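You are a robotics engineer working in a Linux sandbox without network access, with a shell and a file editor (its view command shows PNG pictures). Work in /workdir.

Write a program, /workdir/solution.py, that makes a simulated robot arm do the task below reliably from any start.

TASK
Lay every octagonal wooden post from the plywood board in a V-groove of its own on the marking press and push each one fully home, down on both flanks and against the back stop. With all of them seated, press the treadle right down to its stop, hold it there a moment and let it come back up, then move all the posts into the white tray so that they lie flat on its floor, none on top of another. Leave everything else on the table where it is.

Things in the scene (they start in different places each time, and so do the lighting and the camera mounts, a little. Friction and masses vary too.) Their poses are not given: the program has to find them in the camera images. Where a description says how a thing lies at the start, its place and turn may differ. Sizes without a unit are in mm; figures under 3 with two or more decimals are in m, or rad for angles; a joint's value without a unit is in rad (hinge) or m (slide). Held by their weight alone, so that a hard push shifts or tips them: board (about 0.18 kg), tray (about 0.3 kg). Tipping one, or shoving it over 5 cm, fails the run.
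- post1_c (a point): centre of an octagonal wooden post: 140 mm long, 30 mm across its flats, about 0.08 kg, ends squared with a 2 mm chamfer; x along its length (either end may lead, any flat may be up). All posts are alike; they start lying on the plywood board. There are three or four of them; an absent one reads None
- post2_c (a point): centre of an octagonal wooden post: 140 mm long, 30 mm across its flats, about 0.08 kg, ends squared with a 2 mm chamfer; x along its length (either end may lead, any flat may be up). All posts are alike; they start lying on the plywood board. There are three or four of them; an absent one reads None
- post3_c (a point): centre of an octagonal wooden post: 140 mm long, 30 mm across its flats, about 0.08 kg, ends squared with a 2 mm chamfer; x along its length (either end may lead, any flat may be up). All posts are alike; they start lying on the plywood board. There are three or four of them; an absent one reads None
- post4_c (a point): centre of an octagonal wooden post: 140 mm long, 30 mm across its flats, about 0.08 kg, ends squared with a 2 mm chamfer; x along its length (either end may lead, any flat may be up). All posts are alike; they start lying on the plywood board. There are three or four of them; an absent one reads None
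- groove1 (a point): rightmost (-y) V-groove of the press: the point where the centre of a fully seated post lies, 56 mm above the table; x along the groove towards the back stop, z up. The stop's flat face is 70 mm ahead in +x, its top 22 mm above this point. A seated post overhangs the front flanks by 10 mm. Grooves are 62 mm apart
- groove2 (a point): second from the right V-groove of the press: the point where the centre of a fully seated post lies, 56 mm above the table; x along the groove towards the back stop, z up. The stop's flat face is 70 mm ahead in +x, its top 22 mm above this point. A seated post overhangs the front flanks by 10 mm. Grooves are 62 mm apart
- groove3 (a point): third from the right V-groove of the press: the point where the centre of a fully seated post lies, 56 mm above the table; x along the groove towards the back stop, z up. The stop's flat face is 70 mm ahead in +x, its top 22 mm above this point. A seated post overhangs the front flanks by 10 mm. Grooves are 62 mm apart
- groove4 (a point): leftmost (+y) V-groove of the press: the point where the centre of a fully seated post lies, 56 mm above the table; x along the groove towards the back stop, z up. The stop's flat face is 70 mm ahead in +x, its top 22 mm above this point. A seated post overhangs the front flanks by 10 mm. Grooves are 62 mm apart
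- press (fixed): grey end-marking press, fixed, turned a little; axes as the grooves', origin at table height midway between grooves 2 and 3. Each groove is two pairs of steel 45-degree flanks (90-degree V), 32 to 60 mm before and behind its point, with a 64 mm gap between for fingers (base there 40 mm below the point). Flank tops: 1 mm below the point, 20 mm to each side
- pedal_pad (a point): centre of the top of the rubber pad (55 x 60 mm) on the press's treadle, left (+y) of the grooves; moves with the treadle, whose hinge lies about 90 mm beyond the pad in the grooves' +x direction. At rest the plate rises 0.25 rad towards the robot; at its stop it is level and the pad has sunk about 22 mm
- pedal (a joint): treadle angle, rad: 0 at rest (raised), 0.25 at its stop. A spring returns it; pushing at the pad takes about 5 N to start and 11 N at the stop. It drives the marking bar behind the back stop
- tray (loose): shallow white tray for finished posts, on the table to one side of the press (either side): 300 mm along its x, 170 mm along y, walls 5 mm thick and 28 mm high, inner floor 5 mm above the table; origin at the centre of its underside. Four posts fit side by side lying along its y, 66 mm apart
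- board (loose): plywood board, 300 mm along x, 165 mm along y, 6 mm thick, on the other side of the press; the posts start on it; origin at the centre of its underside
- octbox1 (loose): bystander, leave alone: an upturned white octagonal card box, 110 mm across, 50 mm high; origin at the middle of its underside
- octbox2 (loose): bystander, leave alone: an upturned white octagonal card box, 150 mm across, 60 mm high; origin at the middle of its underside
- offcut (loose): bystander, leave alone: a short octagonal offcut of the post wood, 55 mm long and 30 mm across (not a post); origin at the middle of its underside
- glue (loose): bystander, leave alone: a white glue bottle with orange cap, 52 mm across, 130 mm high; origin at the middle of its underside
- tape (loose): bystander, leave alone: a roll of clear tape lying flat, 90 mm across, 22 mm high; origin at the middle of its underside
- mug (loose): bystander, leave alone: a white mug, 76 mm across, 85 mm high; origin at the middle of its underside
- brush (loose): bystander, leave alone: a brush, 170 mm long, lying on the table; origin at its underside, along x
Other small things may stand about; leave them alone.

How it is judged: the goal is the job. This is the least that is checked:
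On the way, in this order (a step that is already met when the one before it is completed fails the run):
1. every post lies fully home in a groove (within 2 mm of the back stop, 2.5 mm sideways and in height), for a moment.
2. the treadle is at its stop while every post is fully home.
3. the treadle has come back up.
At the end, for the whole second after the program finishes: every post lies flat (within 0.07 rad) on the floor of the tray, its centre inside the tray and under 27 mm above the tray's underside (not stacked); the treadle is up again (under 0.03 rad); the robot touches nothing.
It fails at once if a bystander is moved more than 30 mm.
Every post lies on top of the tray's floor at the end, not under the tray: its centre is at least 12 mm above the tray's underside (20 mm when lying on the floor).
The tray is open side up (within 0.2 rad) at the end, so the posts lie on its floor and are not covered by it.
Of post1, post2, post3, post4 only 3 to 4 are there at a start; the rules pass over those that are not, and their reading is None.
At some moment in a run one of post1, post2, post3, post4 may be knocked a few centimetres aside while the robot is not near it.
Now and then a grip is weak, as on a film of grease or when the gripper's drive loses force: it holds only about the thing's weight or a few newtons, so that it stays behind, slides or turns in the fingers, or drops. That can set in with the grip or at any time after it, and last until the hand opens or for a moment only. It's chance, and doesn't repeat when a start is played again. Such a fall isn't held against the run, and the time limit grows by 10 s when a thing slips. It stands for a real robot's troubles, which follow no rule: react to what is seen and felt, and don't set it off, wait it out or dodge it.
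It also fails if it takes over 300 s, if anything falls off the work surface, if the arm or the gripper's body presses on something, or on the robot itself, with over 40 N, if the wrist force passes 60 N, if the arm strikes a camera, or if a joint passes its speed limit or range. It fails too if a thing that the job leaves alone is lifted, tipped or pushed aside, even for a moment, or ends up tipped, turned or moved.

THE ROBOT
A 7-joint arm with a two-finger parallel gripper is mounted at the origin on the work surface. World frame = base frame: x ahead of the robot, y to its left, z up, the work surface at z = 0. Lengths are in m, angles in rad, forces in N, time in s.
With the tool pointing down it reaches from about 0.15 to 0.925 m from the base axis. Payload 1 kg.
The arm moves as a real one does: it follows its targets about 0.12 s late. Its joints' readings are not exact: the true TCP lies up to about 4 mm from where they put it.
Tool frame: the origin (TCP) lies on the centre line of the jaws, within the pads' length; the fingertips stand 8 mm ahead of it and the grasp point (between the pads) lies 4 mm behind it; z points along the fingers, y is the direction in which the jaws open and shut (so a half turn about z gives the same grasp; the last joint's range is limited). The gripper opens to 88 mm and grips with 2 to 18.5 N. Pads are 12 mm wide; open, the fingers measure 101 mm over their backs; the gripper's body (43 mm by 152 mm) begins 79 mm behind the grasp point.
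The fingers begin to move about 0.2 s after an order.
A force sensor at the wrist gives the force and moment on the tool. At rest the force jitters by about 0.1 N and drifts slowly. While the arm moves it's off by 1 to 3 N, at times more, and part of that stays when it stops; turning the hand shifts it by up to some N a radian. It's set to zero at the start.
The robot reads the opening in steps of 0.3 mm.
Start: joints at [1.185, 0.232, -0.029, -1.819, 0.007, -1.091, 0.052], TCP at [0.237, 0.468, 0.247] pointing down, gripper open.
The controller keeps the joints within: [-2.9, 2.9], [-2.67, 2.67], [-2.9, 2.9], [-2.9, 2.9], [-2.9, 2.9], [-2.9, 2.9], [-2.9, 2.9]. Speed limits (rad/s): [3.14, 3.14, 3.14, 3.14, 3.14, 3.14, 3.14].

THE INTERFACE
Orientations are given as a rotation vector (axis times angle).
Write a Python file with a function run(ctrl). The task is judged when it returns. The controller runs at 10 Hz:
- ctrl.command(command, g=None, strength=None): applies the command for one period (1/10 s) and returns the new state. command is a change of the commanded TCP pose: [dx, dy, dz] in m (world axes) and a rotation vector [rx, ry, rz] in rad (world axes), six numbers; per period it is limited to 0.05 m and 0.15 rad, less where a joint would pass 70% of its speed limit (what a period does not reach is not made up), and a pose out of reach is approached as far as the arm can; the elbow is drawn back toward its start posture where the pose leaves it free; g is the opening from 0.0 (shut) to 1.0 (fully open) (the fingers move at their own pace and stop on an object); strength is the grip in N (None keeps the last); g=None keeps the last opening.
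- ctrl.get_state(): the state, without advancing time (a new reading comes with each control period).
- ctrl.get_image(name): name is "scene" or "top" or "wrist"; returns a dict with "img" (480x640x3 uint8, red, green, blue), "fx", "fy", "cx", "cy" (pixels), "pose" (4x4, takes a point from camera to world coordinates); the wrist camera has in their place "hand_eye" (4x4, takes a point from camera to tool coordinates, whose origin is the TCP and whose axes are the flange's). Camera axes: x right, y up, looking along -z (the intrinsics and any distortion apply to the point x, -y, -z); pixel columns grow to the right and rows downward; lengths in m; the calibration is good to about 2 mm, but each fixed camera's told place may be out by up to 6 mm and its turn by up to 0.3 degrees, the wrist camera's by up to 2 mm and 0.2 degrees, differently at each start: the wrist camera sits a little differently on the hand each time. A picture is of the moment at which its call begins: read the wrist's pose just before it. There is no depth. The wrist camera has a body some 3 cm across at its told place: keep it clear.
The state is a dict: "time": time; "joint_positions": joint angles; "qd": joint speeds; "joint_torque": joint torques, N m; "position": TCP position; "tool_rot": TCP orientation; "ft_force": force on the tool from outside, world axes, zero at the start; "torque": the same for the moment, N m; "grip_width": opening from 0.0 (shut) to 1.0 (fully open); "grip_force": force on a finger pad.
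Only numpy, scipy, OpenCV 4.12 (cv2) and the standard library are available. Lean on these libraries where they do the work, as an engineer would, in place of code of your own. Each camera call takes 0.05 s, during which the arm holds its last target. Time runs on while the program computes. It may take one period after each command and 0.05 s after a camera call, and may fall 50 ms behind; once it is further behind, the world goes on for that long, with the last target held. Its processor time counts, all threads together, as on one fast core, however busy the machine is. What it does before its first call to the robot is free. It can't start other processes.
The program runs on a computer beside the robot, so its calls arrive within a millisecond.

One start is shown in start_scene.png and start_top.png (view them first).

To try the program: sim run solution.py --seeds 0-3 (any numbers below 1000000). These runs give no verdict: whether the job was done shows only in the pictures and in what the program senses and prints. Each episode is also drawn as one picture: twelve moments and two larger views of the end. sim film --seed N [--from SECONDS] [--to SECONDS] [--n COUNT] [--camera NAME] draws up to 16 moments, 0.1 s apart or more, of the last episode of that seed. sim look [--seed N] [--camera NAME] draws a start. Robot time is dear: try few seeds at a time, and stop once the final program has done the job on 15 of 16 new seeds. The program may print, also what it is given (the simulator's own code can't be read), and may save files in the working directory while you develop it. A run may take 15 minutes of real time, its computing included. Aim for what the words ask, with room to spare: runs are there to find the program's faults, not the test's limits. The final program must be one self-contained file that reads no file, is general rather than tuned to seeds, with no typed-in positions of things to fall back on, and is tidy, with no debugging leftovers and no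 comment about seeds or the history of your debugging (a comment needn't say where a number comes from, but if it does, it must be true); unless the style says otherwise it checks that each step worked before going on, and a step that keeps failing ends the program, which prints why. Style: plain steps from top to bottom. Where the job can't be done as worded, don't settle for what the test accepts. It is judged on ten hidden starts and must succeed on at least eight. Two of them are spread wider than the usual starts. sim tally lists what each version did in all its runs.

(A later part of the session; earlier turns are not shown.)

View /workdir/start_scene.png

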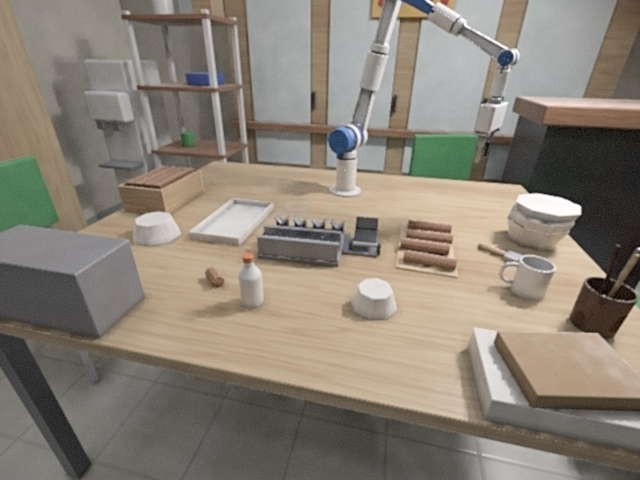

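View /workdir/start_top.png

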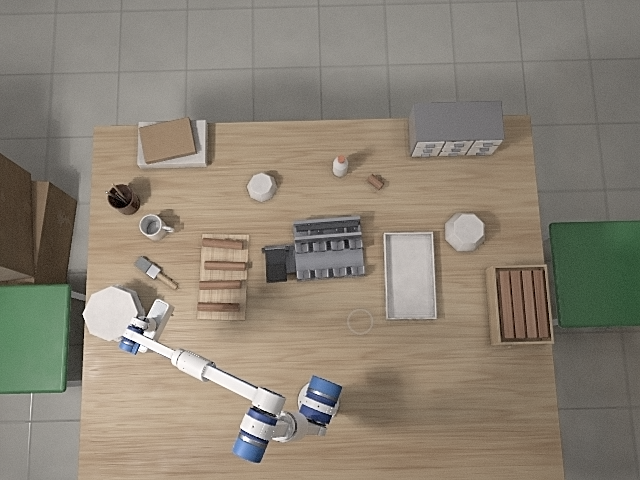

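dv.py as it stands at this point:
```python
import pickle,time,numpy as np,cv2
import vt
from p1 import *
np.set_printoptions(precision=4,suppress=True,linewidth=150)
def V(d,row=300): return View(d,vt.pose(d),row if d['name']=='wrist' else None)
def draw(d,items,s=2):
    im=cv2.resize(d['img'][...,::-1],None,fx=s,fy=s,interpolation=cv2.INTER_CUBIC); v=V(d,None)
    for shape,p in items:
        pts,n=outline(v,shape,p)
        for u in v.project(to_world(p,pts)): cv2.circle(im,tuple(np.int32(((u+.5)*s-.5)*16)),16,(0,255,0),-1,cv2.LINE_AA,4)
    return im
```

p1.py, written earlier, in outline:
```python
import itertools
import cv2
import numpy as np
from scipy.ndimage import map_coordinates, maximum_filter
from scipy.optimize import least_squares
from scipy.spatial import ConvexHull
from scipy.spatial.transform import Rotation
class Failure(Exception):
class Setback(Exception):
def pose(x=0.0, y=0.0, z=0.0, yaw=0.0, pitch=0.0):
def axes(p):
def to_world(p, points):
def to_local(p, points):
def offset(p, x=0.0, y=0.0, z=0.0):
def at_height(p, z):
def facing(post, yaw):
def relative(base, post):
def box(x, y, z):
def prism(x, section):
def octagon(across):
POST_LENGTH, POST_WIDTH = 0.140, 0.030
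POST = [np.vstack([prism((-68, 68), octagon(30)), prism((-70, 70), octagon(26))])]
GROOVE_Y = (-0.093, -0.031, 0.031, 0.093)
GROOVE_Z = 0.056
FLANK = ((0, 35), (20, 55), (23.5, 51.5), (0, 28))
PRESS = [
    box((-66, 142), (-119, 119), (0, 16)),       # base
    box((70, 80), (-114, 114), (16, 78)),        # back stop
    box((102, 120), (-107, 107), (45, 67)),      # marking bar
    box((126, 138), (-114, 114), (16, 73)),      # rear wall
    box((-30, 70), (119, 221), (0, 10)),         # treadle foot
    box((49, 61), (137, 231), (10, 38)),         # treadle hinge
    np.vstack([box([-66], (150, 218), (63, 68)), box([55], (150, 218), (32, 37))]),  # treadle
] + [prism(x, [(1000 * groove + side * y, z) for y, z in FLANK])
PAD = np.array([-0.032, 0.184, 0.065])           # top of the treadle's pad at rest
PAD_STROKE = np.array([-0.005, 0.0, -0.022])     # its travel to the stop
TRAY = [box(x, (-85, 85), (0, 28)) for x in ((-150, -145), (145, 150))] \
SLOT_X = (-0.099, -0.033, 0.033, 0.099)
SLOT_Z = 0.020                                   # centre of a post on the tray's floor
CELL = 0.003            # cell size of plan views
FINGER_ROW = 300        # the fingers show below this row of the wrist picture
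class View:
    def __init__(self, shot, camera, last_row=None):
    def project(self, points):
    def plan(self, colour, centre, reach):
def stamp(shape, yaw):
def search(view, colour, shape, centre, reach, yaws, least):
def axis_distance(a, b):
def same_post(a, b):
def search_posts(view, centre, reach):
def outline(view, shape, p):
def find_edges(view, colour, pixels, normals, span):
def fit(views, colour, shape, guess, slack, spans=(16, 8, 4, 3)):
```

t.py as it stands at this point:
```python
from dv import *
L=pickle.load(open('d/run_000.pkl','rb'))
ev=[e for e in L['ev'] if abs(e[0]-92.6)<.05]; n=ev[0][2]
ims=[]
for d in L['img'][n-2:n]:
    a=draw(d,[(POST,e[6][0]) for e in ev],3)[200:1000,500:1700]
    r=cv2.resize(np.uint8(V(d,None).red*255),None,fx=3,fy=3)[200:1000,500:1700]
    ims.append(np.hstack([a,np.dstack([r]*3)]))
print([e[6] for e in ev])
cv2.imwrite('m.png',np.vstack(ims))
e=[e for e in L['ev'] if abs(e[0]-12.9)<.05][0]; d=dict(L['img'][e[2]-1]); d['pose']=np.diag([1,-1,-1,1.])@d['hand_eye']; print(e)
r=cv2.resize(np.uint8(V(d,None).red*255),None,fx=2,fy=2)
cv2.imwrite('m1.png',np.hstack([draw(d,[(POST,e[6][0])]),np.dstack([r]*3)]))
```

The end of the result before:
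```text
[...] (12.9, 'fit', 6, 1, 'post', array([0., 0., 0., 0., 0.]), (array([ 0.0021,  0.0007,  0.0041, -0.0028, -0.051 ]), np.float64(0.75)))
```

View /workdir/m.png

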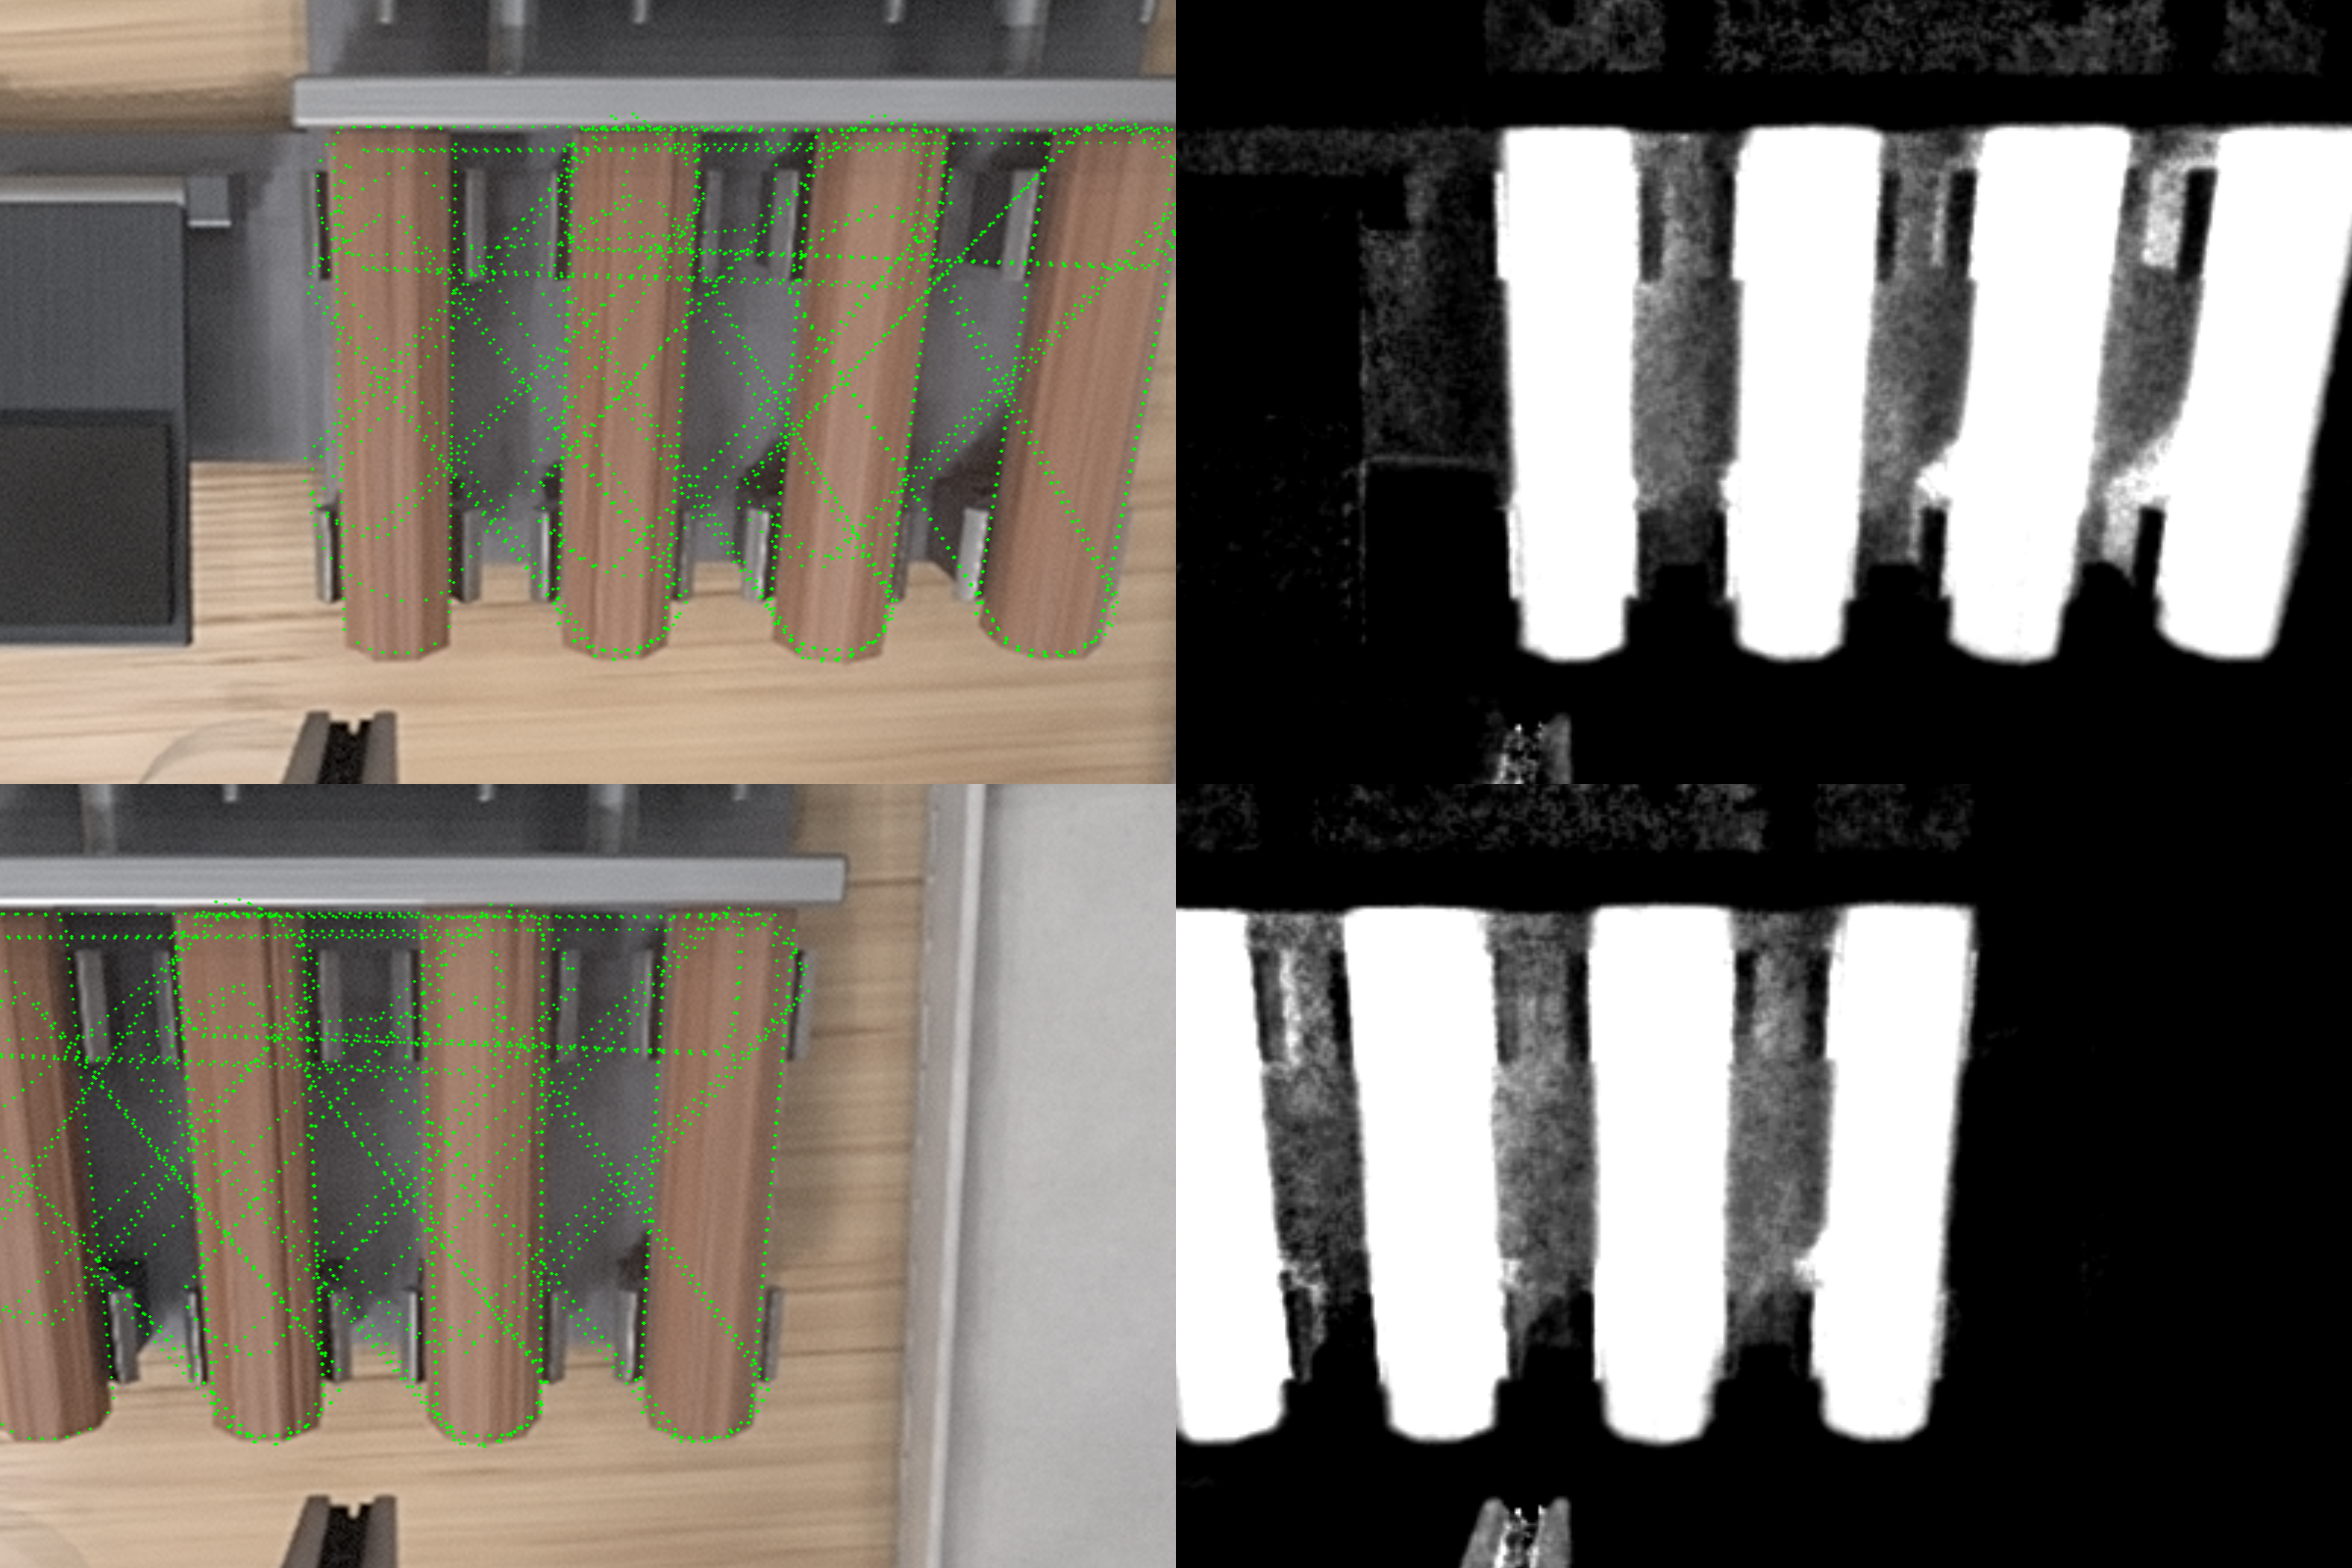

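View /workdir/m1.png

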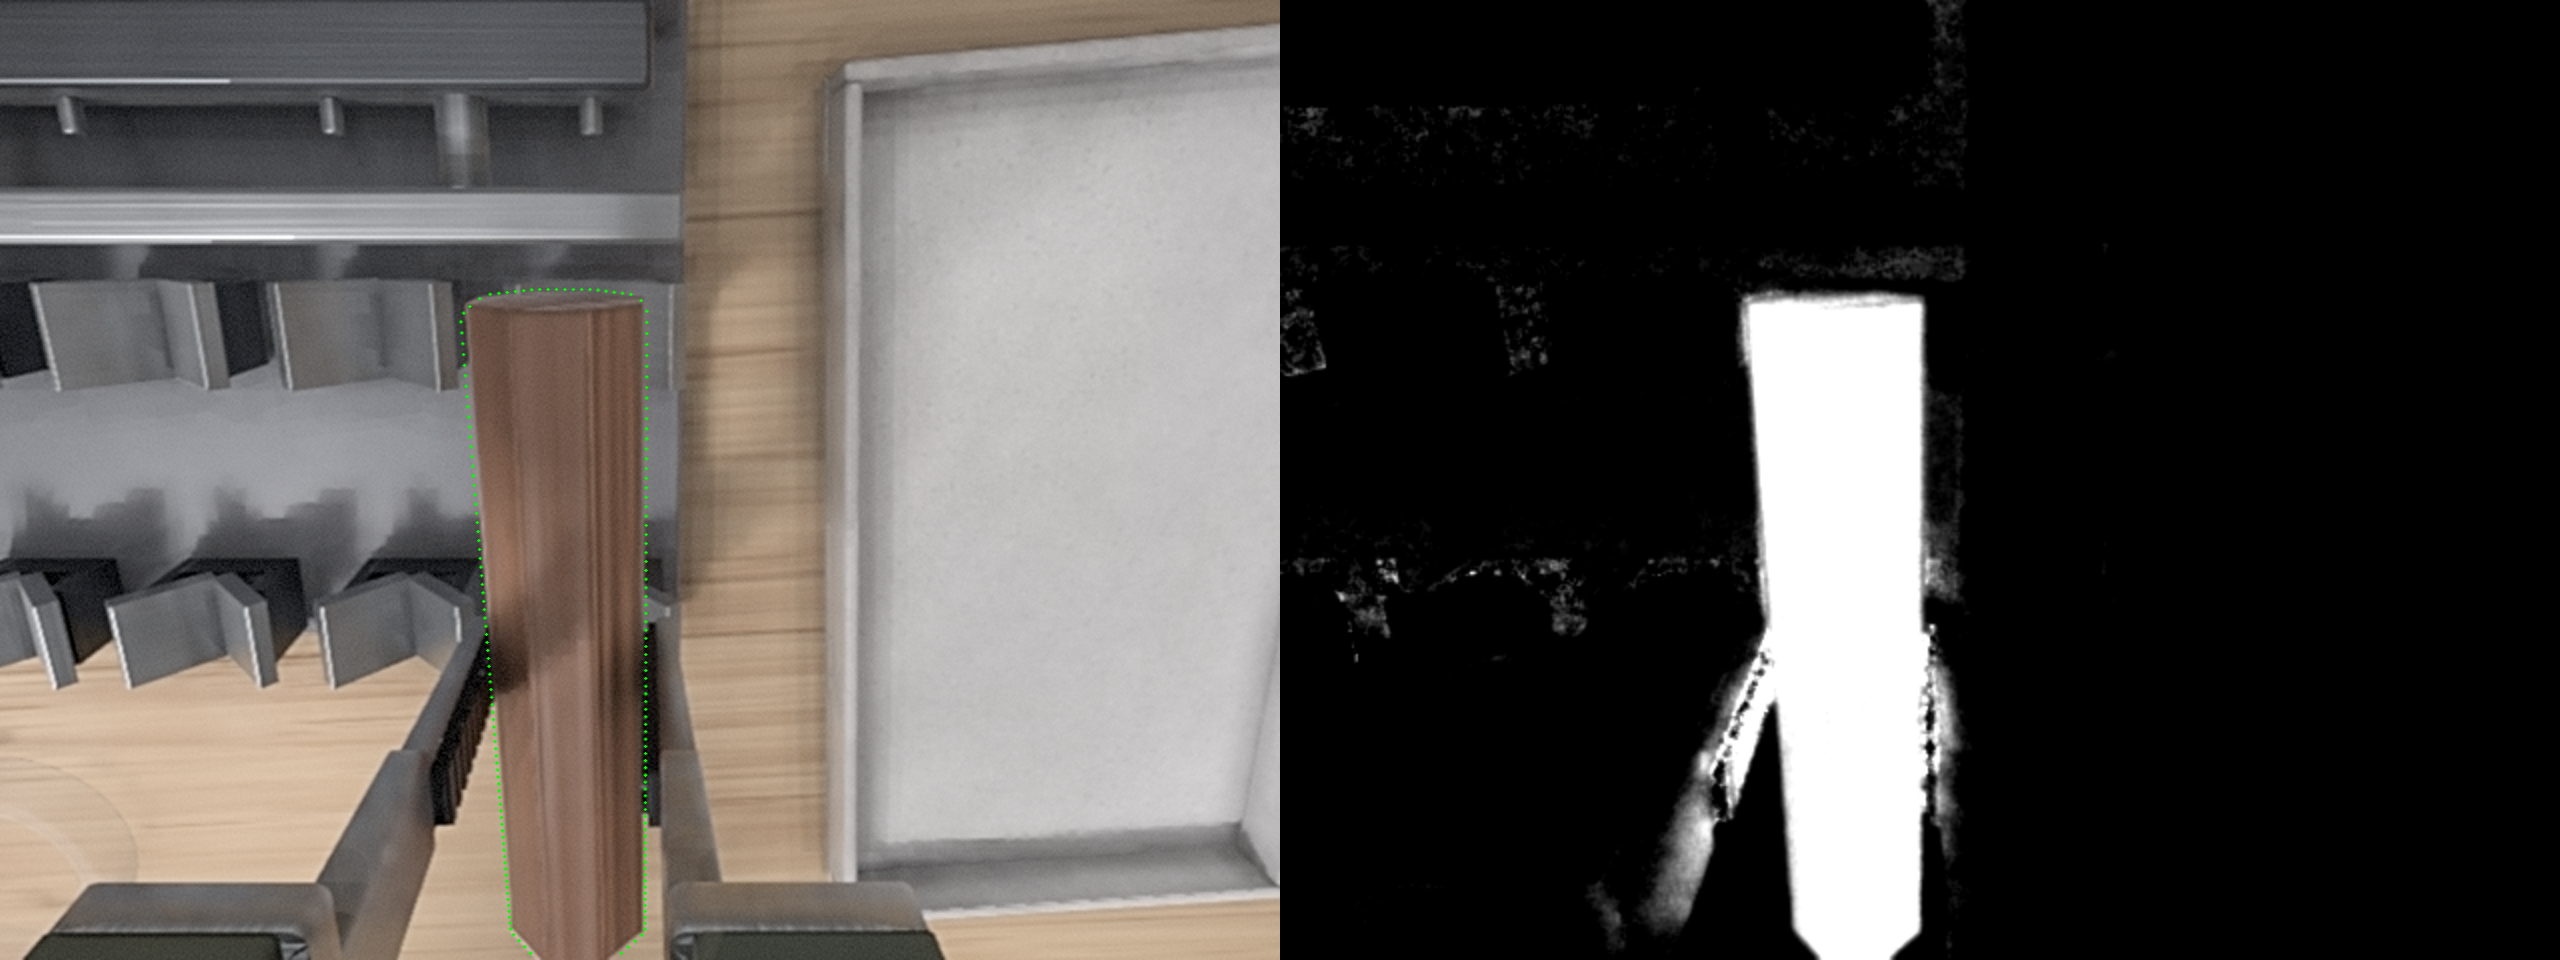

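```bash
cd /workdir; cat > t.py <<'E'
from dv import *
import p1
L=pickle.load(open('d/run_000.pkl','rb'))
press=np.array([ 0.4358, -0.0652,  0.0026, -0.065 , -0.    ])
def mk(d,row,mode,off,sig):
    v=View(d,vt.pose(d),row)
    im=d['img'][:row].astype(np.float32)
    if sig: im=cv2.GaussianBlur(im,(0,0),sig)
    r,g,b=cv2.split(np.log(im+off)); sc=(100+off)/108
    red=((r-g)-.8*(g-b))*sc; red=red-np.median(red[::4,::4])
    v.red=red/.1 if mode else np.clip((red-.015)/.075,0,1)
    v.rgb=im
    return v
fe0=p1.find_edges
def fe1(view,colour,pixels,normals,span):
    e,ok=fe0(view,colour,pixels,normals,span)
    if span>4: return e,ok
    steps=np.arange(-3,3.1,.5); lines=np.float32(e[:,None]+steps[:,None]*normals[:,None])
    pr=cv2.remap(view.rgb,lines,None,cv2.INTER_LINEAR,borderMode=cv2.BORDER_REPLICATE)
    d=pr[:,2:]-pr[:,:-2]; tot=pr[:,-1]-pr[:,0]
    w=np.clip((d*tot[:,None]).sum(2),0,None)**2+1e-9
    sh=(w*steps[1:-1]).sum(1)/w.sum(1)
    return e+sh[:,None]*normals,ok
def test(mode,off,sig,fe):
    p1.find_edges=fe
    out=[];sh=[]
    for t in (92.6,135.6):
        n=[e for e in L['ev'] if abs(e[0]-t)<.05][0][2]; vs=[mk(d,300,mode,off,sig) for d in L['img'][n-2:n]]
        for y in GROOVE_Y:
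            g=offset(press,0,y,GROOVE_Z); p,s=fit(vs,'red',POST,g+[.003,.003,0,.03,0],(.02,.02,.03,.2,.3),(24,12,6,3,3)); out.append(relative(g,p)); sh.append(s)
    out=np.array(out)*1e3
    print(mode,off,sig,fe.__name__,'\n seat',out.mean(0).round(1),out.std(0).round(1),np.round(np.min(sh),2))
    out=[]
    for t in (6.9,19.3,31.8,44.5):
        e=[e for e in L['ev'] if abs(e[0]-t)<.05][0]; n=e[2]; vs=[mk(d,300,mode,off,sig) for d in L['img'][n-2:n]]
        out.append(fit(vs,'red',POST,e[5],(.02,.02,.03,.2,.3),(24,12,6,3,3))[0][[2,4]])
    print(' board',(np.array(out)*1e3).round(1).T.tolist())
    out=[]
    for t in (12.9,25.4,38,50.6,64.3):
        e=[e for e in L['ev'] if abs(e[0]-t)<.05][0]; d=dict(L['img'][e[2]-1]); d['pose']=np.diag([1,-1,-1,1.])@d['hand_eye']
        p,s=fit([mk(d,None,mode,off,sig)],'red',POST,pose(),(0.02, 0.003, 0.005, 0.01, 0.3), (32, 16, 8, 4, 3)); out.append(np.r_[p,s/10])
    out=np.array(out)*1e3;print(' hand',out.mean(0).round(1),out.std(0).round(1))
for fe in (fe0,fe1):
  for a in ((0,8,.7),(1,8,.7),(1,40,.7),(1,150,.7),(1,1000,.7),(0,60,.7)): test(*a,fe)
E
python3 t.py
cat > tr.py <<'E'
import pickle,sys,numpy as np
np.set_printoptions(precision=2,suppress=True,linewidth=170)
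L=pickle.load(open('d/run_%03d.pkl'%int(sys.argv[1]),'rb'))
for s,c,g in L['st']:
    if float(sys.argv[2])<=s['time']<=float(sys.argv[3]): print('%.1f'%s['time'],s['position']*1e3,c[:3]*1e3,s['ft_force'],'%.1f %.1f %.1f'%(g*88,s['grip_width']*88,s['grip_force']))
E
python3 tr.py 0 7.5 16;  python3 tr.py 0 67 70;python3 tr.py 0 74.5 80
```

```text
0 8 0.7 find_edges 
 seat [ -0.9  -0.7  -3.5  -1.8 -35.9] [ 0.4  0.3  1.2 13.6 28.7] 0.75
 board [[22.4, 23.4, 22.3, 23.2], [30.9, 9.9, 12.3, 29.0]]
 hand [  1.3   0.8   3.2  -3.1 -48.2  72.6] [ 0.9  0.2  1.3  3.2 12.1  3.7]
1 8 0.7 find_edges 
 seat [ -0.6  -0.6  -2.7  -7.9 -25.5] [ 0.5  0.4  1.5 15.7 37.3] 0.73
 board [[22.5, 23.3, 20.8, 23.3], [20.0, 5.1, 10.8, 14.1]]
 hand [ -1.    1.1   0.4  -1.8 -32.3  73.1] [1.6 0.1 2.2 3.6 9.9 4.7]
1 40 0.7 find_edges 
 seat [ -0.3  -0.6  -1.3 -10.3 -11.4] [ 0.6  0.3  2.3 10.7 31.8] 0.8
 board [[22.5, 23.4, 21.2, 23.3], [19.9, 5.7, 12.7, 15.7]]
 hand [ -0.8   1.1   0.7  -0.9 -26.7  80.6] [ 1.7  0.2  3.1  4.  10.6  4. ]
1 150 0.7 find_edges 
 seat [-0.3 -0.5 -0.9 -7.9  1.6] [ 0.4  0.5  2.2  9.1 24.5] 0.87
 board [[22.6, 23.4, 22.6, 23.4], [19.6, 7.5, 5.1, 16.9]]
 hand [  1.3   0.9   2.2  -0.8 -23.8  91.8] [ 0.7  0.1  1.1  3.5 10.5  2.9]
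1 1000 0.7 find_edges 
 seat [-0.4 -0.5 -1.  -5.1  9.8] [ 0.3  0.7  2.   5.3 12.7] 0.93
 board [[22.6, 23.5, 23.3, 23.6], [19.3, 9.2, 3.4, 16.4]]
 hand [  1.4   0.9   2.4  -1.3 -19.9  97.6] [ 0.8  0.1  0.9  3.9 17.4  0.3]
0 60 0.7 find_edges 
 seat [ -0.6  -0.5  -2.7  -3.1 -16.4] [ 0.4  0.3  1.2  6.4 18. ] 0.87
 board [[22.5, 23.4, 22.4, 23.1], [32.4, 11.0, 11.7, 30.1]]
 hand [  1.3   0.8   3.2  -0.6 -33.9  86.9] [ 0.6  0.1  2.5  3.8 17.9  3.5]
0 8 0.7 fe1 
 seat [-0.2 -0.2 -2.6 -4.2  6.4] [ 0.5  0.5  1.9  5.9 12.2] 0.58
 board [[22.3, 22.3, 21.5, 24.2], [19.9, 47.9, -0.2, 31.2]]
 hand [  0.9   1.1   0.7   0.6 -10.7  84.8] [1.  0.1 0.8 2.8 9.7 3.7]
1 8 0.7 fe1 
 seat [-0.1 -0.2 -2.  -5.  13.9] [ 0.5  0.   2.1  5.7 11.5] 0.66
 board [[23.0, 22.3, 21.5, 23.9], [31.9, 46.6, -4.0, 31.5]]
 hand [ -1.3   1.2  -0.8   0.2 -12.4  87.5] [ 1.6  0.1  2.   3.3 13.1  3.5]
1 40 0.7 fe1 
 seat [-0.1 -0.3 -2.1 -4.9 14.8] [ 0.5  0.1  2.2  5.9 11.8] 0.69
 board [[23.0, 22.2, 21.5, 23.9], [32.0, 47.5, -2.9, 31.6]]
 hand [ -1.3   1.3  -0.8  -0.1 -16.4  88.8] [ 1.6  0.1  1.5  3.1 15.6  3.3]
1 150 0.7 fe1 
 seat [-0.1 -0.3 -2.  -4.4 14.8] [ 0.5  0.3  2.1  6.7 13.3] 0.75
 board [[23.0, 22.3, 21.5, 23.9], [32.2, 50.2, -3.1, 30.9]]
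 hand [ 1.5  1.   1.5  0.3 -8.8 91.4] [ 0.8  0.   0.7  2.8 15.   4.2]
1 1000 0.7 fe1 
 seat [ 0.4 -0.1  0.2 -2.7  8.4] [ 0.3  0.7  2.4  4.  10.9] 0.7
 board [[23.0, 22.2, 21.6, 23.9], [32.2, 51.8, 1.3, 30.7]]
 hand [  1.5   1.    1.9   0.3 -14.5  93.5] [ 0.8  0.   0.5  2.9 21.6  1.6]
0 60 0.7 fe1 
 seat [-0.2 -0.3 -2.7 -4.5 11.1] [ 0.5  0.1  1.8  4.9 11.1] 0.68
 board [[22.3, 22.3, 21.5, 24.3], [20.1, 46.9, -1.3, 32.7]]
 hand [  1.3   1.    1.    0.3 -10.9  91.1] [ 0.9  0.1  0.6  2.6 11.5  2.7]
7.5 [268.56 290.83 105.79] [  6.71   7.24 -13.77] [-0.31 -0.1  -0.27] 54.0 53.9 0.0
7.6 [274.99 297.79  92.23] [  5.69   6.14 -11.67] [-0.52  0.3  -0.25] 54.0 53.9 0.0
7.7 [280.51 303.75  80.35] [ 3.8  4.1 -7.8] [0.53 0.12 0.17] 54.0 53.9 0.0
7.8 [284.34 307.85  72.08] [ 1.34  1.44 -2.74] [-0.12  1.17  0.63] 54.0 53.9 0.0
7.9 [286.36 309.91  68.24] [-0.   -0.04 -2.49] [0.15 0.1  0.21] 54.0 53.9 0.0
8.0 [287.27 310.82  65.63] [-0.01 -0.1  -6.01] [0.08 0.9  0.33] 54.0 53.9 0.0
8.1 [288.07 311.81  61.15] [-0.01 -0.1  -6.01] [0.75 0.42 0.19] 54.0 53.9 0.0
8.2 [287.57 311.14  55.4 ] [-0.   -0.04 -2.49] [ 0.01  0.47 -0.19] 54.0 53.9 0.0
8.3 [287.12 310.52  52.  ] [0. 0. 0.] [ 0.07  0.45 -0.09] 54.0 53.9 0.0
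8.4 [287.08 310.44  51.24] [0. 0. 0.] [0.2  0.18 0.03] 54.0 53.9 0.0
8.5 [287.17 310.54  50.86] [-0.   -0.05 -2.8 ] [0.13 0.34 0.02] 54.0 53.9 0.0
8.6 [287.3  310.7   48.86] [-0.   -0.05 -2.8 ] [0.49 0.54 0.06] 54.0 53.9 0.0
8.7 [287.11 310.43  45.95] [-0.   -0.05 -2.8 ] [ 0.35  0.34 -0.09] 54.0 53.9 0.0
8.8 [287.02 310.26  43.03] [-0.   -0.05 -2.8 ] [0.36 0.03 0.06] 54.0 53.9 0.0
8.9 [286.99 310.18  40.2 ] [-0.   -0.05 -2.8 ] [-0.2   0.43 -0.13] 54.0 53.9 0.0
9.0 [286.99 310.13  37.4 ] [-0.   -0.05 -2.8 ] [ 0.28  0.11 -0.18] 54.0 53.9 0.0
9.1 [286.99 310.08  34.61] [-0.   -0.05 -2.8 ] [0.06 0.45 0.22] 54.0 53.9 0.0
9.2 [286.99 310.03  31.82] [-0.   -0.05 -2.8 ] [0.73 0.42 0.24] 54.0 53.9 0.0
9.3 [286.99 309.99  29.03] [-0.   -0.05 -2.8 ] [0.09 0.44 0.16] 54.0 53.9 0.0
9.4 [286.98 309.94  26.23] [-0.   -0.05 -2.8 ] [ 0.13  0.59 -0.04] 54.0 53.9 0.0
9.5 [286.87 309.77  23.79] [0. 0. 0.] [ 0.11  0.28 -0.15] 54.0 53.9 0.0
9.6 [286.84 309.7   23.06] [0. 0. 0.] [0.33 0.32 0.24] 54.0 53.9 0.0
9.7 [286.78 309.62  23.02] [0. 0. 0.] [0.46 0.27 0.09] 0.0 53.9 0.0
9.8 [286.68 309.49  22.99] [0. 0. 0.] [0.26 0.42 0.2 ] 0.0 53.9 0.0
9.9 [286.55 309.34  22.93] [0. 0. 0.] [0.17 0.44 0.16] 0.0 42.6 0.0
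10.0 [286.54 309.23  22.89] [0. 0. 0.] [0.06 0.43 0.6 ] 0.0 29.6 18.0
10.1 [286.54 309.24  22.89] [0. 0. 0.] [0.21 0.26 0.45] 0.0 29.6 18.0
10.2 [286.48 309.26  23.01] [0.   0.   3.69] [ 0.41  0.34 -0.97] 0.0 29.6 18.0
10.3 [286.02 308.78  25.96] [ 0.    0.   10.51] [ 0.72 -0.2  -1.27] 0.0 29.6 18.0
10.4 [286.23 308.96  35.71] [ 0.    0.   15.73] [ 0.22  0.17 -1.17] 0.0 29.6 18.0
10.5 [286.62 309.41  50.75] [ 0.    0.   18.55] [ 0.26 -0.53 -1.41] 0.0 29.6 18.0
10.6 [286.76 309.73  68.54] [ 0.    0.   18.55] [ 1.39 -0.03 -2.22] 0.0 29.6 18.0
10.7 [286.92 310.01  86.72] [ 0.    0.   15.73] [-0.09  0.3  -1.41] 0.0 29.6 18.0
10.8 [287.08 310.25 102.6 ] [ 0.    0.   10.51] [-0.38  1.33 -0.56] 0.0 29.6 18.0
10.9 [287.21 310.37 113.73] [0.   0.   3.69] [ 0.59  0.38 -0.58] 0.0 29.6 18.0
11.0 [287.26 309.83 118.7 ] [ 0.93 -3.19  0.  ] [-0.01  0.43 -0.75] 0.0 29.6 18.0
11.1 [288.29 307.41 120.05] [ 2.78 -9.48  0.  ] [ 0.34  1.01 -1.24] 0.0 29.6 18.0
11.2 [290.57 298.7  120.15] [  4.54 -15.51   0.  ] [ 0.08  1.49 -0.92] 0.0 29.6 18.0
11.3 [294.86 283.28 119.94] [  6.18 -21.11   0.  ] [-0.15  1.9  -1.13] 0.0 29.6 18.0
11.4 [301.09 262.46 119.98] [  7.66 -26.15   0.  ] [ 0.2   0.6  -2.24] 0.0 29.6 18.0
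11.5 [308.8  236.84 120.08] [  8.92 -30.46   0.  ] [ 0.19 -0.84 -1.83] 0.0 29.6 18.0
11.6 [317.66 207.11 120.15] [  9.94 -33.95   0.  ] [-0.44 -0.28 -1.06] 0.0 29.6 18.0
11.7 [327.47 173.91 120.18] [ 10.69 -36.51   0.  ] [-0.66 -1.29 -0.59] 0.0 29.6 18.0
11.8 [337.99 138.09 120.22] [ 11.15 -38.08   0.  ] [ 0.48  0.98 -0.75] 0.0 29.6 18.0
11.9 [348.32 100.41 120.52] [ 11.31 -38.6    0.  ] [0.31 0.05 0.16] 0.0 29.6 18.0
12.0 [358.64  62.1  120.29] [ 11.15 -38.08   0.  ] [ 1.24 -0.79 -0.92] 0.0 29.6 18.0
12.1 [369.91  24.45 120.37] [ 10.69 -36.51   0.  ] [ 0.68  0.16 -2.07] 0.0 29.6 18.0
12.2 [380.45 -12.01 120.41] [  9.94 -33.95   0.  ] [-0.78  0.78  0.49] 0.0 29.6 18.0
12.3 [390.25 -46.2  120.43] [  8.92 -30.46   0.  ] [ 0.52 -1.01 -1.69] 0.0 29.6 18.0
12.4 [399.08 -77.16 120.45] [  7.66 -26.15   0.  ] [-0.8  -1.03 -0.2 ] 0.0 29.6 18.0
12.5 [ 406.66 -104.01  120.44] [  6.18 -21.11   0.  ] [-1.28 -0.31 -0.17] 0.0 29.6 18.0
12.6 [ 412.82 -125.98  120.42] [  4.54 -15.51   0.  ] [-0.74 -0.51 -0.72] 0.0 29.6 18.0
12.7 [ 416.96 -143.48  120.6 ] [ 2.78 -9.48  0.  ] [-1.34 -1.37 -0.32] 0.0 29.6 18.0
12.8 [ 419.63 -154.38  120.65] [ 0.93 -3.19  0.  ] [-0.96 -0.43 -0.75] 0.0 29.6 18.0
12.9 [ 421.72 -157.86  120.43] [0. 0. 0.] [-0.44 -0.19 -0.66] 0.0 29.6 18.0
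13.1 [ 422.94 -157.59  119.22] [-0.31 -0.09 -2.93] [-1.51  0.6  -0.74] 0.0 29.6 18.0
13.2 [ 424.67 -157.89  117.5 ] [-0.74 -0.22 -7.07] [-0.82  0.42 -0.45] 0.0 29.6 18.0
13.3 [ 423.98 -157.82  111.87] [-0.74 -0.22 -7.07] [-0.48  0.41 -0.95] 0.0 29.6 18.0
13.4 [ 422.42 -157.81  104.93] [-0.31 -0.09 -2.93] [-0.85  0.52 -1.11] 0.0 29.6 18.0
13.5 [ 421.77 -158.04  100.54] [ 0.    0.   -3.57] [-1.28 -0.23 -0.91] 0.0 29.6 18.0
13.6 [ 422.22 -158.36   96.33] [ 0.    0.   -9.36] [-0.98 -0.23 -0.59] 0.0 29.6 18.0
13.7 [ 422.33 -158.48   88.14] [  0.     0.   -11.57] [-0.73 -0.34 -0.86] 0.0 29.6 18.0
13.8 [ 421.87 -158.24   77.24] [ 0.    0.   -9.36] [-0.6  -0.3  -1.03] 0.0 29.6 18.0
13.9 [ 421.31 -158.08   67.91] [ 0.    0.   -3.57] [-0.54 -0.24 -1.21] 0.0 29.6 18.0
14.0 [ 421.27 -158.06   63.34] [0. 0. 0.] [-0.78  0.02 -1.12] 0.0 29.6 18.0
14.1 [ 421.53 -158.28   62.21] [0. 0. 0.] [-0.79  0.13 -0.88] 0.0 29.6 18.0
14.2 [ 421.63 -158.3    61.71] [ 0.  0. -1.] [-0.78  0.07 -0.78] 0.0 29.6 18.0
14.3 [ 421.74 -158.25   61.22] [ 0.  0. -1.] [-0.91  0.09 -0.91] 0.0 29.6 18.0
14.4 [ 421.83 -158.46   60.57] [ 0.  0. -1.] [-1.18 -0.46  0.04] 0.0 29.6 18.0
14.5 [ 421.96 -158.87   59.9 ] [ 0.  0. -1.] [-1.3  -0.82  0.56] 0.0 29.6 18.0
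14.6 [ 422.12 -159.41   59.19] [ 0.  0. -1.] [-1.44 -1.85  2.  ] 0.0 29.6 18.0
14.7 [ 422.29 -160.05   58.52] [ 0.  0. -1.] [-1.34 -3.23  3.71] 0.0 29.6 18.0
14.8 [ 422.38 -160.48   58.07] [0. 0. 0.] [-2.   -3.43  8.09] 46.0 29.6 18.0
14.9 [ 422.39 -160.48   58.07] [0. 0. 0.] [-2.37 -3.35  8.17] 46.0 29.6 18.0
15.0 [ 421.71 -157.36   56.48] [0. 0. 0.] [-0.97 -0.02  0.27] 46.0 40.9 0.0
15.1 [ 421.53 -156.78   55.94] [0. 0. 0.] [-0.76 -0.02  0.02] 46.0 45.2 0.0
15.2 [ 421.71 -157.28   56.18] [0. 0. 0.] [-0.92 -0.2   0.  ] 46.0 45.9 0.0
15.3 [ 421.77 -157.66   56.37] [0. 0. 0.] [-1.06  0.07 -0.14] 46.0 45.9 0.0
15.4 [ 421.88 -157.95   56.88] [0.   0.   3.14] [-0.54 -0.46 -0.25] 46.0 45.9 0.0
15.5 [ 421.02 -157.84   59.77] [0.  0.  8.8] [-0.83 -0.42 -0.03] 46.0 45.9 0.0
15.6 [ 419.98 -157.72   67.34] [ 0.    0.   12.72] [-1.5   0.01 -0.46] 46.0 45.9 0.0
15.7 [ 420.89 -158.12   79.56] [ 0.    0.   14.12] [-1.45  0.34 -0.5 ] 46.0 45.9 0.0
15.8 [ 421.73 -158.01   93.31] [ 0.    0.   12.72] [-0.7   0.2  -1.24] 46.0 45.9 0.0
15.9 [ 421.99 -158.1   105.94] [0.  0.  8.8] [-1.11 -0.34  0.05] 46.0 45.9 0.0
16.0 [ 422.03 -158.61  115.12] [0.   0.   3.14] [-0.78 -0.38  0.34] 46.0 45.9 0.0
67.0 [420.22 -96.85 108.33] [ 0.    0.   -2.42] [-1.1  -0.27  0.35] 0.0 0.3 0.0
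67.1 [420.22 -96.83 105.86] [ 0.    0.   -2.42] [-0.98 -0.1   0.58] 0.0 0.3 0.0
67.2 [420.23 -96.83 103.42] [ 0.    0.   -2.42] [-0.73 -0.12  0.44] 0.0 0.3 0.0
67.3 [420.24 -96.84 100.99] [ 0.    0.   -2.42] [-1.02 -0.24  0.01] 0.0 0.3 0.0
67.4 [420.24 -96.82  98.56] [ 0.    0.   -2.42] [-0.97 -0.29  0.24] 0.0 0.3 0.0
67.5 [420.24 -96.81  96.14] [ 0.    0.   -2.42] [-0.91  0.2   0.18] 0.0 0.3 0.0
67.6 [420.25 -96.8   93.72] [ 0.    0.   -2.42] [-1.37  0.07 -0.02] 0.0 0.3 0.0
67.7 [420.25 -96.79  91.3 ] [ 0.    0.   -2.42] [-0.93 -0.08  0.26] 0.0 0.3 0.0
67.8 [420.25 -96.78  88.88] [ 0.    0.   -2.42] [-0.56  0.06  0.49] 0.0 0.3 0.0
67.9 [420.25 -96.78  86.46] [ 0.    0.   -2.42] [-0.8  -0.38  0.51] 0.0 0.3 0.0
68.0 [420.25 -96.77  84.04] [ 0.    0.   -2.42] [-0.75  0.29  0.45] 0.0 0.3 0.0
68.1 [420.25 -96.77  81.62] [ 0.    0.   -2.42] [-0.62 -0.18  0.46] 0.0 0.3 0.0
68.2 [420.29 -96.8   79.46] [ 0.    0.   -2.42] [-2.87  1.14 11.64] 0.0 0.3 5.6
68.3 [420.34 -96.81  79.24] [0. 0. 0.] [-7.92  3.06 23.01] 46.0 0.3 11.4
68.4 [420.36 -96.82  79.22] [0. 0. 0.] [-9.09  3.25 24.8 ] 46.0 0.3 12.3
68.5 [421.88 -95.69  79.06] [0. 0. 0.] [-3.36  3.84 14.96] 46.0 12.0 6.9
68.6 [421.02 -95.99  77.03] [0. 0. 0.] [-0.98 -0.    0.32] 46.0 29.9 0.0
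68.7 [420.24 -96.06  76.14] [0. 0. 0.] [-1.18 -0.21 -0.  ] 46.0 43.6 0.0
68.8 [420.21 -96.13  76.06] [0. 0. 0.] [-0.98 -0.12  0.15] 46.0 45.6 0.0
68.9 [420.21 -96.19  76.07] [0. 0. 0.] [-0.99 -0.1   0.26] 46.0 45.9 0.0
69.0 [419.9  -96.18  76.06] [0.   0.   2.92] [-0.64 -0.15  0.08] 46.0 45.9 0.0
69.1 [418.22 -96.37  77.89] [0.   0.   7.97] [-1.37  0.15 -0.46] 46.0 45.9 0.0
69.2 [418.27 -97.1   85.29] [ 0.    0.   10.89] [-1.05  0.56 -0.13] 46.0 45.9 0.0
69.3 [419.38 -97.32  96.24] [ 0.    0.   10.89] [-1.59 -0.44 -0.  ] 46.0 45.9 0.0
69.4 [420.18 -97.24 107.29] [0.   0.   7.97] [-1.53 -0.82 -0.33] 46.0 45.9 0.0
69.5 [420.61 -97.08 115.55] [0.   0.   2.92] [-1.28  0.33  0.16] 46.0 45.9 0.0
69.6 [420.58 -96.92 119.32] [0. 0. 0.] [-0.92 -0.12  0.28] 46.0 45.9 0.0
69.7 [420.2  -96.8  119.86] [0. 0. 0.] [-0.97 -0.06  0.28] 46.0 45.9 0.0
69.8 [420.03 -96.78 119.86] [0. 0. 0.] [-0.99 -0.12 -0.13] 46.0 45.9 0.0
69.9 [419.99 -96.79 119.86] [0. 0. 0.] [-0.99 -0.04  0.08] 46.0 45.9 0.0
74.6 [ 339.59 -146.51  123.19] [-1.49 -3.03 -1.7 ] [-1.18 -0.87 -0.23] 0.0 0.3 0.0
74.7 [ 337.83 -150.98  120.27] [ 0.    0.   -4.11] [-0.91 -0.23  0.13] 0.0 0.3 0.0
74.8 [ 337.6  -152.8   115.85] [  0.     0.   -11.23] [-1.23 -0.28  0.6 ] 0.0 0.3 0.0
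74.9 [ 337.87 -152.59  105.78] [  0.     0.   -15.34] [-1.07  0.37  0.21] 0.0 0.3 0.0
75.0 [ 337.65 -152.35   91.57] [  0.     0.   -15.34] [-1.13  0.77  0.75] 0.0 0.3 0.0
75.1 [ 337.17 -152.22   76.84] [  0.     0.   -11.23] [-1.48 -0.45  0.08] 0.0 0.3 0.0
75.2 [ 336.62 -152.07   65.41] [ 0.    0.   -4.11] [-1.01  0.32 -0.12] 0.0 0.3 0.0
75.3 [ 336.66 -152.01   59.96] [0. 0. 0.] [-0.67  0.05  0.1 ] 0.0 0.3 0.0
75.4 [ 337.23 -152.09   58.98] [0. 0. 0.] [-0.83 -0.08  0.05] 0.0 0.3 0.0
75.5 [ 337.61 -152.     58.86] [ 1.81 -0.12  0.  ] [-0.95 -0.14  0.37] 0.0 0.3 0.0
75.6 [ 338.07 -151.76   58.59] [ 1.81 -0.12  0.  ] [-1.06 -0.08  0.29] 0.0 0.3 0.0
75.7 [ 340.03 -151.94   58.58] [ 1.81 -0.12  0.  ] [-0.72  0.16  0.19] 0.0 0.3 0.0
75.8 [ 342.25 -152.19   58.64] [ 1.81 -0.12  0.  ] [-0.92  0.03  0.58] 0.0 0.3 0.0
75.9 [ 344.22 -152.37   58.65] [ 1.81 -0.12  0.  ] [-0.98  0.13  0.25] 0.0 0.3 0.0
76.0 [ 346.1  -152.52   58.65] [ 1.81 -0.12  0.  ] [-0.76  0.04  0.3 ] 0.0 0.3 0.0
76.1 [ 347.95 -152.65   58.65] [ 1.81 -0.12  0.  ] [-1.06 -0.1   0.06] 0.0 0.3 0.0
76.2 [ 349.33 -152.75   58.63] [0. 0. 0.] [-1.62 -0.06  0.78] 0.0 0.3 0.3
76.3 [ 349.6  -152.77   58.57] [0. 0. 0.] [-1.68  0.04  0.73] 0.0 0.3 0.3
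76.4 [ 349.71 -152.78   58.53] [ 0.5  -0.03  0.  ] [-1.8   0.04  0.9 ] 0.0 0.3 0.3
76.5 [ 350.35 -152.81   58.64] [ 0.5  -0.03  0.  ] [-1.31  0.02 -0.15] 0.0 0.3 0.1
76.6 [ 350.97 -152.84   58.68] [ 0.5  -0.03  0.  ] [-1.24 -0.03  0.17] 0.0 0.3 0.2
76.7 [ 351.44 -152.87   58.67] [ 0.5  -0.03  0.  ] [-1.45  0.22  0.29] 0.0 0.3 0.2
76.8 [ 351.96 -152.9    58.67] [ 0.5  -0.03  0.  ] [-1.38  0.14  0.33] 0.0 0.3 0.2
76.9 [ 352.47 -152.93   58.67] [ 0.5  -0.03  0.  ] [-1.29 -0.16  0.3 ] 0.0 0.3 0.2
77.0 [ 352.97 -152.96   58.67] [ 0.5  -0.03  0.  ] [-1.21  0.1   0.2 ] 0.0 0.3 0.2
77.1 [ 353.48 -152.98   58.67] [ 0.5  -0.03  0.  ] [-1.56  0.1   0.33] 0.0 0.3 0.2
77.2 [ 353.97 -153.01   58.67] [ 0.5  -0.03  0.  ] [-1.25  0.12  0.57] 0.0 0.3 0.2
77.3 [ 354.47 -153.04   58.67] [ 0.5  -0.03  0.  ] [-1.41  0.25  0.47] 0.0 0.3 0.2
77.4 [ 354.97 -153.07   58.66] [ 0.5  -0.03  0.  ] [-1.55  0.65  0.73] 0.0 0.3 0.2
77.5 [ 355.48 -153.11   58.66] [ 0.5  -0.03  0.  ] [-1.39  0.49  0.21] 0.0 0.3 0.2
77.6 [ 355.98 -153.16   58.66] [ 0.5  -0.03  0.  ] [-1.51  0.49  0.29] 0.0 0.3 0.2
77.7 [ 356.49 -153.22   58.67] [ 0.5  -0.03  0.  ] [-1.32  0.22  0.25] 0.0 0.3 0.2
77.8 [ 356.98 -153.25   58.67] [ 0.5  -0.03  0.  ] [-1.59 -0.02 -0.02] 0.0 0.3 0.2
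77.9 [ 357.03 -153.25   58.64] [ 0.5  -0.03  0.  ] [-2.52  0.48  1.81] 0.0 0.3 0.7
78.0 [ 357.04 -153.27   58.59] [ 0.5  -0.03  0.  ] [-3.47  0.82  2.68] 0.0 0.3 1.2
78.1 [ 357.04 -153.27   58.52] [ 0.5  -0.03  0.  ] [-4.67  0.99  4.2 ] 0.0 0.3 1.9
78.2 [ 357.05 -153.29   58.46] [ 0.5  -0.03  0.  ] [-6.17  1.2   5.73] 0.0 0.3 2.6
78.3 [ 357.06 -153.3    58.41] [-3.25  0.21 -0.  ] [-6.24  1.62  5.88] 0.0 0.3 2.7
78.4 [ 356.97 -153.54   58.25] [-7.84  0.51 -0.  ] [-0.89  0.23  0.05] 0.0 0.3 0.0
78.5 [ 352.2  -152.97   58.59] [-7.84  0.51 -0.  ] [-0.27 -0.17  0.85] 0.0 0.3 0.0
78.6 [ 344.08 -151.53   58.52] [-3.25  0.21 -0.  ] [-1.01  0.73  0.42] 0.0 0.3 0.0
78.7 [ 339.32 -151.08   58.65] [0.27 4.14 0.  ] [-0.85 -0.23  0.19] 0.0 0.3 0.0
78.8 [ 338.28 -147.8    58.75] [ 0.74 11.32  0.  ] [-0.93 -0.03 -0.22] 0.0 0.3 0.0
78.9 [ 338.33 -138.71   58.79] [ 1.01 15.47  0.  ] [-0.7  -0.72  0.02] 0.0 0.3 0.0
79.0 [ 339.15 -124.66   58.79] [ 1.01 15.47  0.  ] [-1.18  0.02  1.49] 0.0 0.3 0.0
79.1 [ 340.19 -109.82   58.82] [ 0.74 11.32  0.  ] [-1.04  0.34  0.12] 0.0 0.3 0.0
79.2 [340.92 -98.33  58.85] [0.27 4.14 0.  ] [-0.69 -0.86  0.15] 0.0 0.3 0.0
79.3 [341.3  -92.47  58.82] [0. 0. 0.] [-0.71  0.1   0.47] 0.0 0.3 0.0
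79.4 [341.43 -90.95  58.77] [0. 0. 0.] [-0.93 -0.15  0.3 ] 0.0 0.3 0.0
79.5 [341.47 -90.72  58.76] [ 1.81 -0.12  0.  ] [-0.78 -0.01  0.29] 0.0 0.3 0.0
79.6 [341.95 -90.6   58.86] [ 1.81 -0.12  0.  ] [-0.88 -0.15  0.29] 0.0 0.3 0.0
79.7 [344.16 -90.6   58.98] [ 1.81 -0.12  0.  ] [-0.79 -0.06  0.36] 0.0 0.3 0.0
79.8 [346.35 -90.66  58.91] [ 1.81 -0.12  0.  ] [-0.45 -0.27  0.34] 0.0 0.3 0.0
79.9 [348.26 -90.7   58.79] [ 1.81 -0.12  0.  ] [-0.9  -0.3   0.42] 0.0 0.3 0.0
80.0 [350.13 -90.76  58.72] [ 1.81 -0.12  0.  ] [-0.85  0.06  0.3 ] 0.0 0.3 0.0
```

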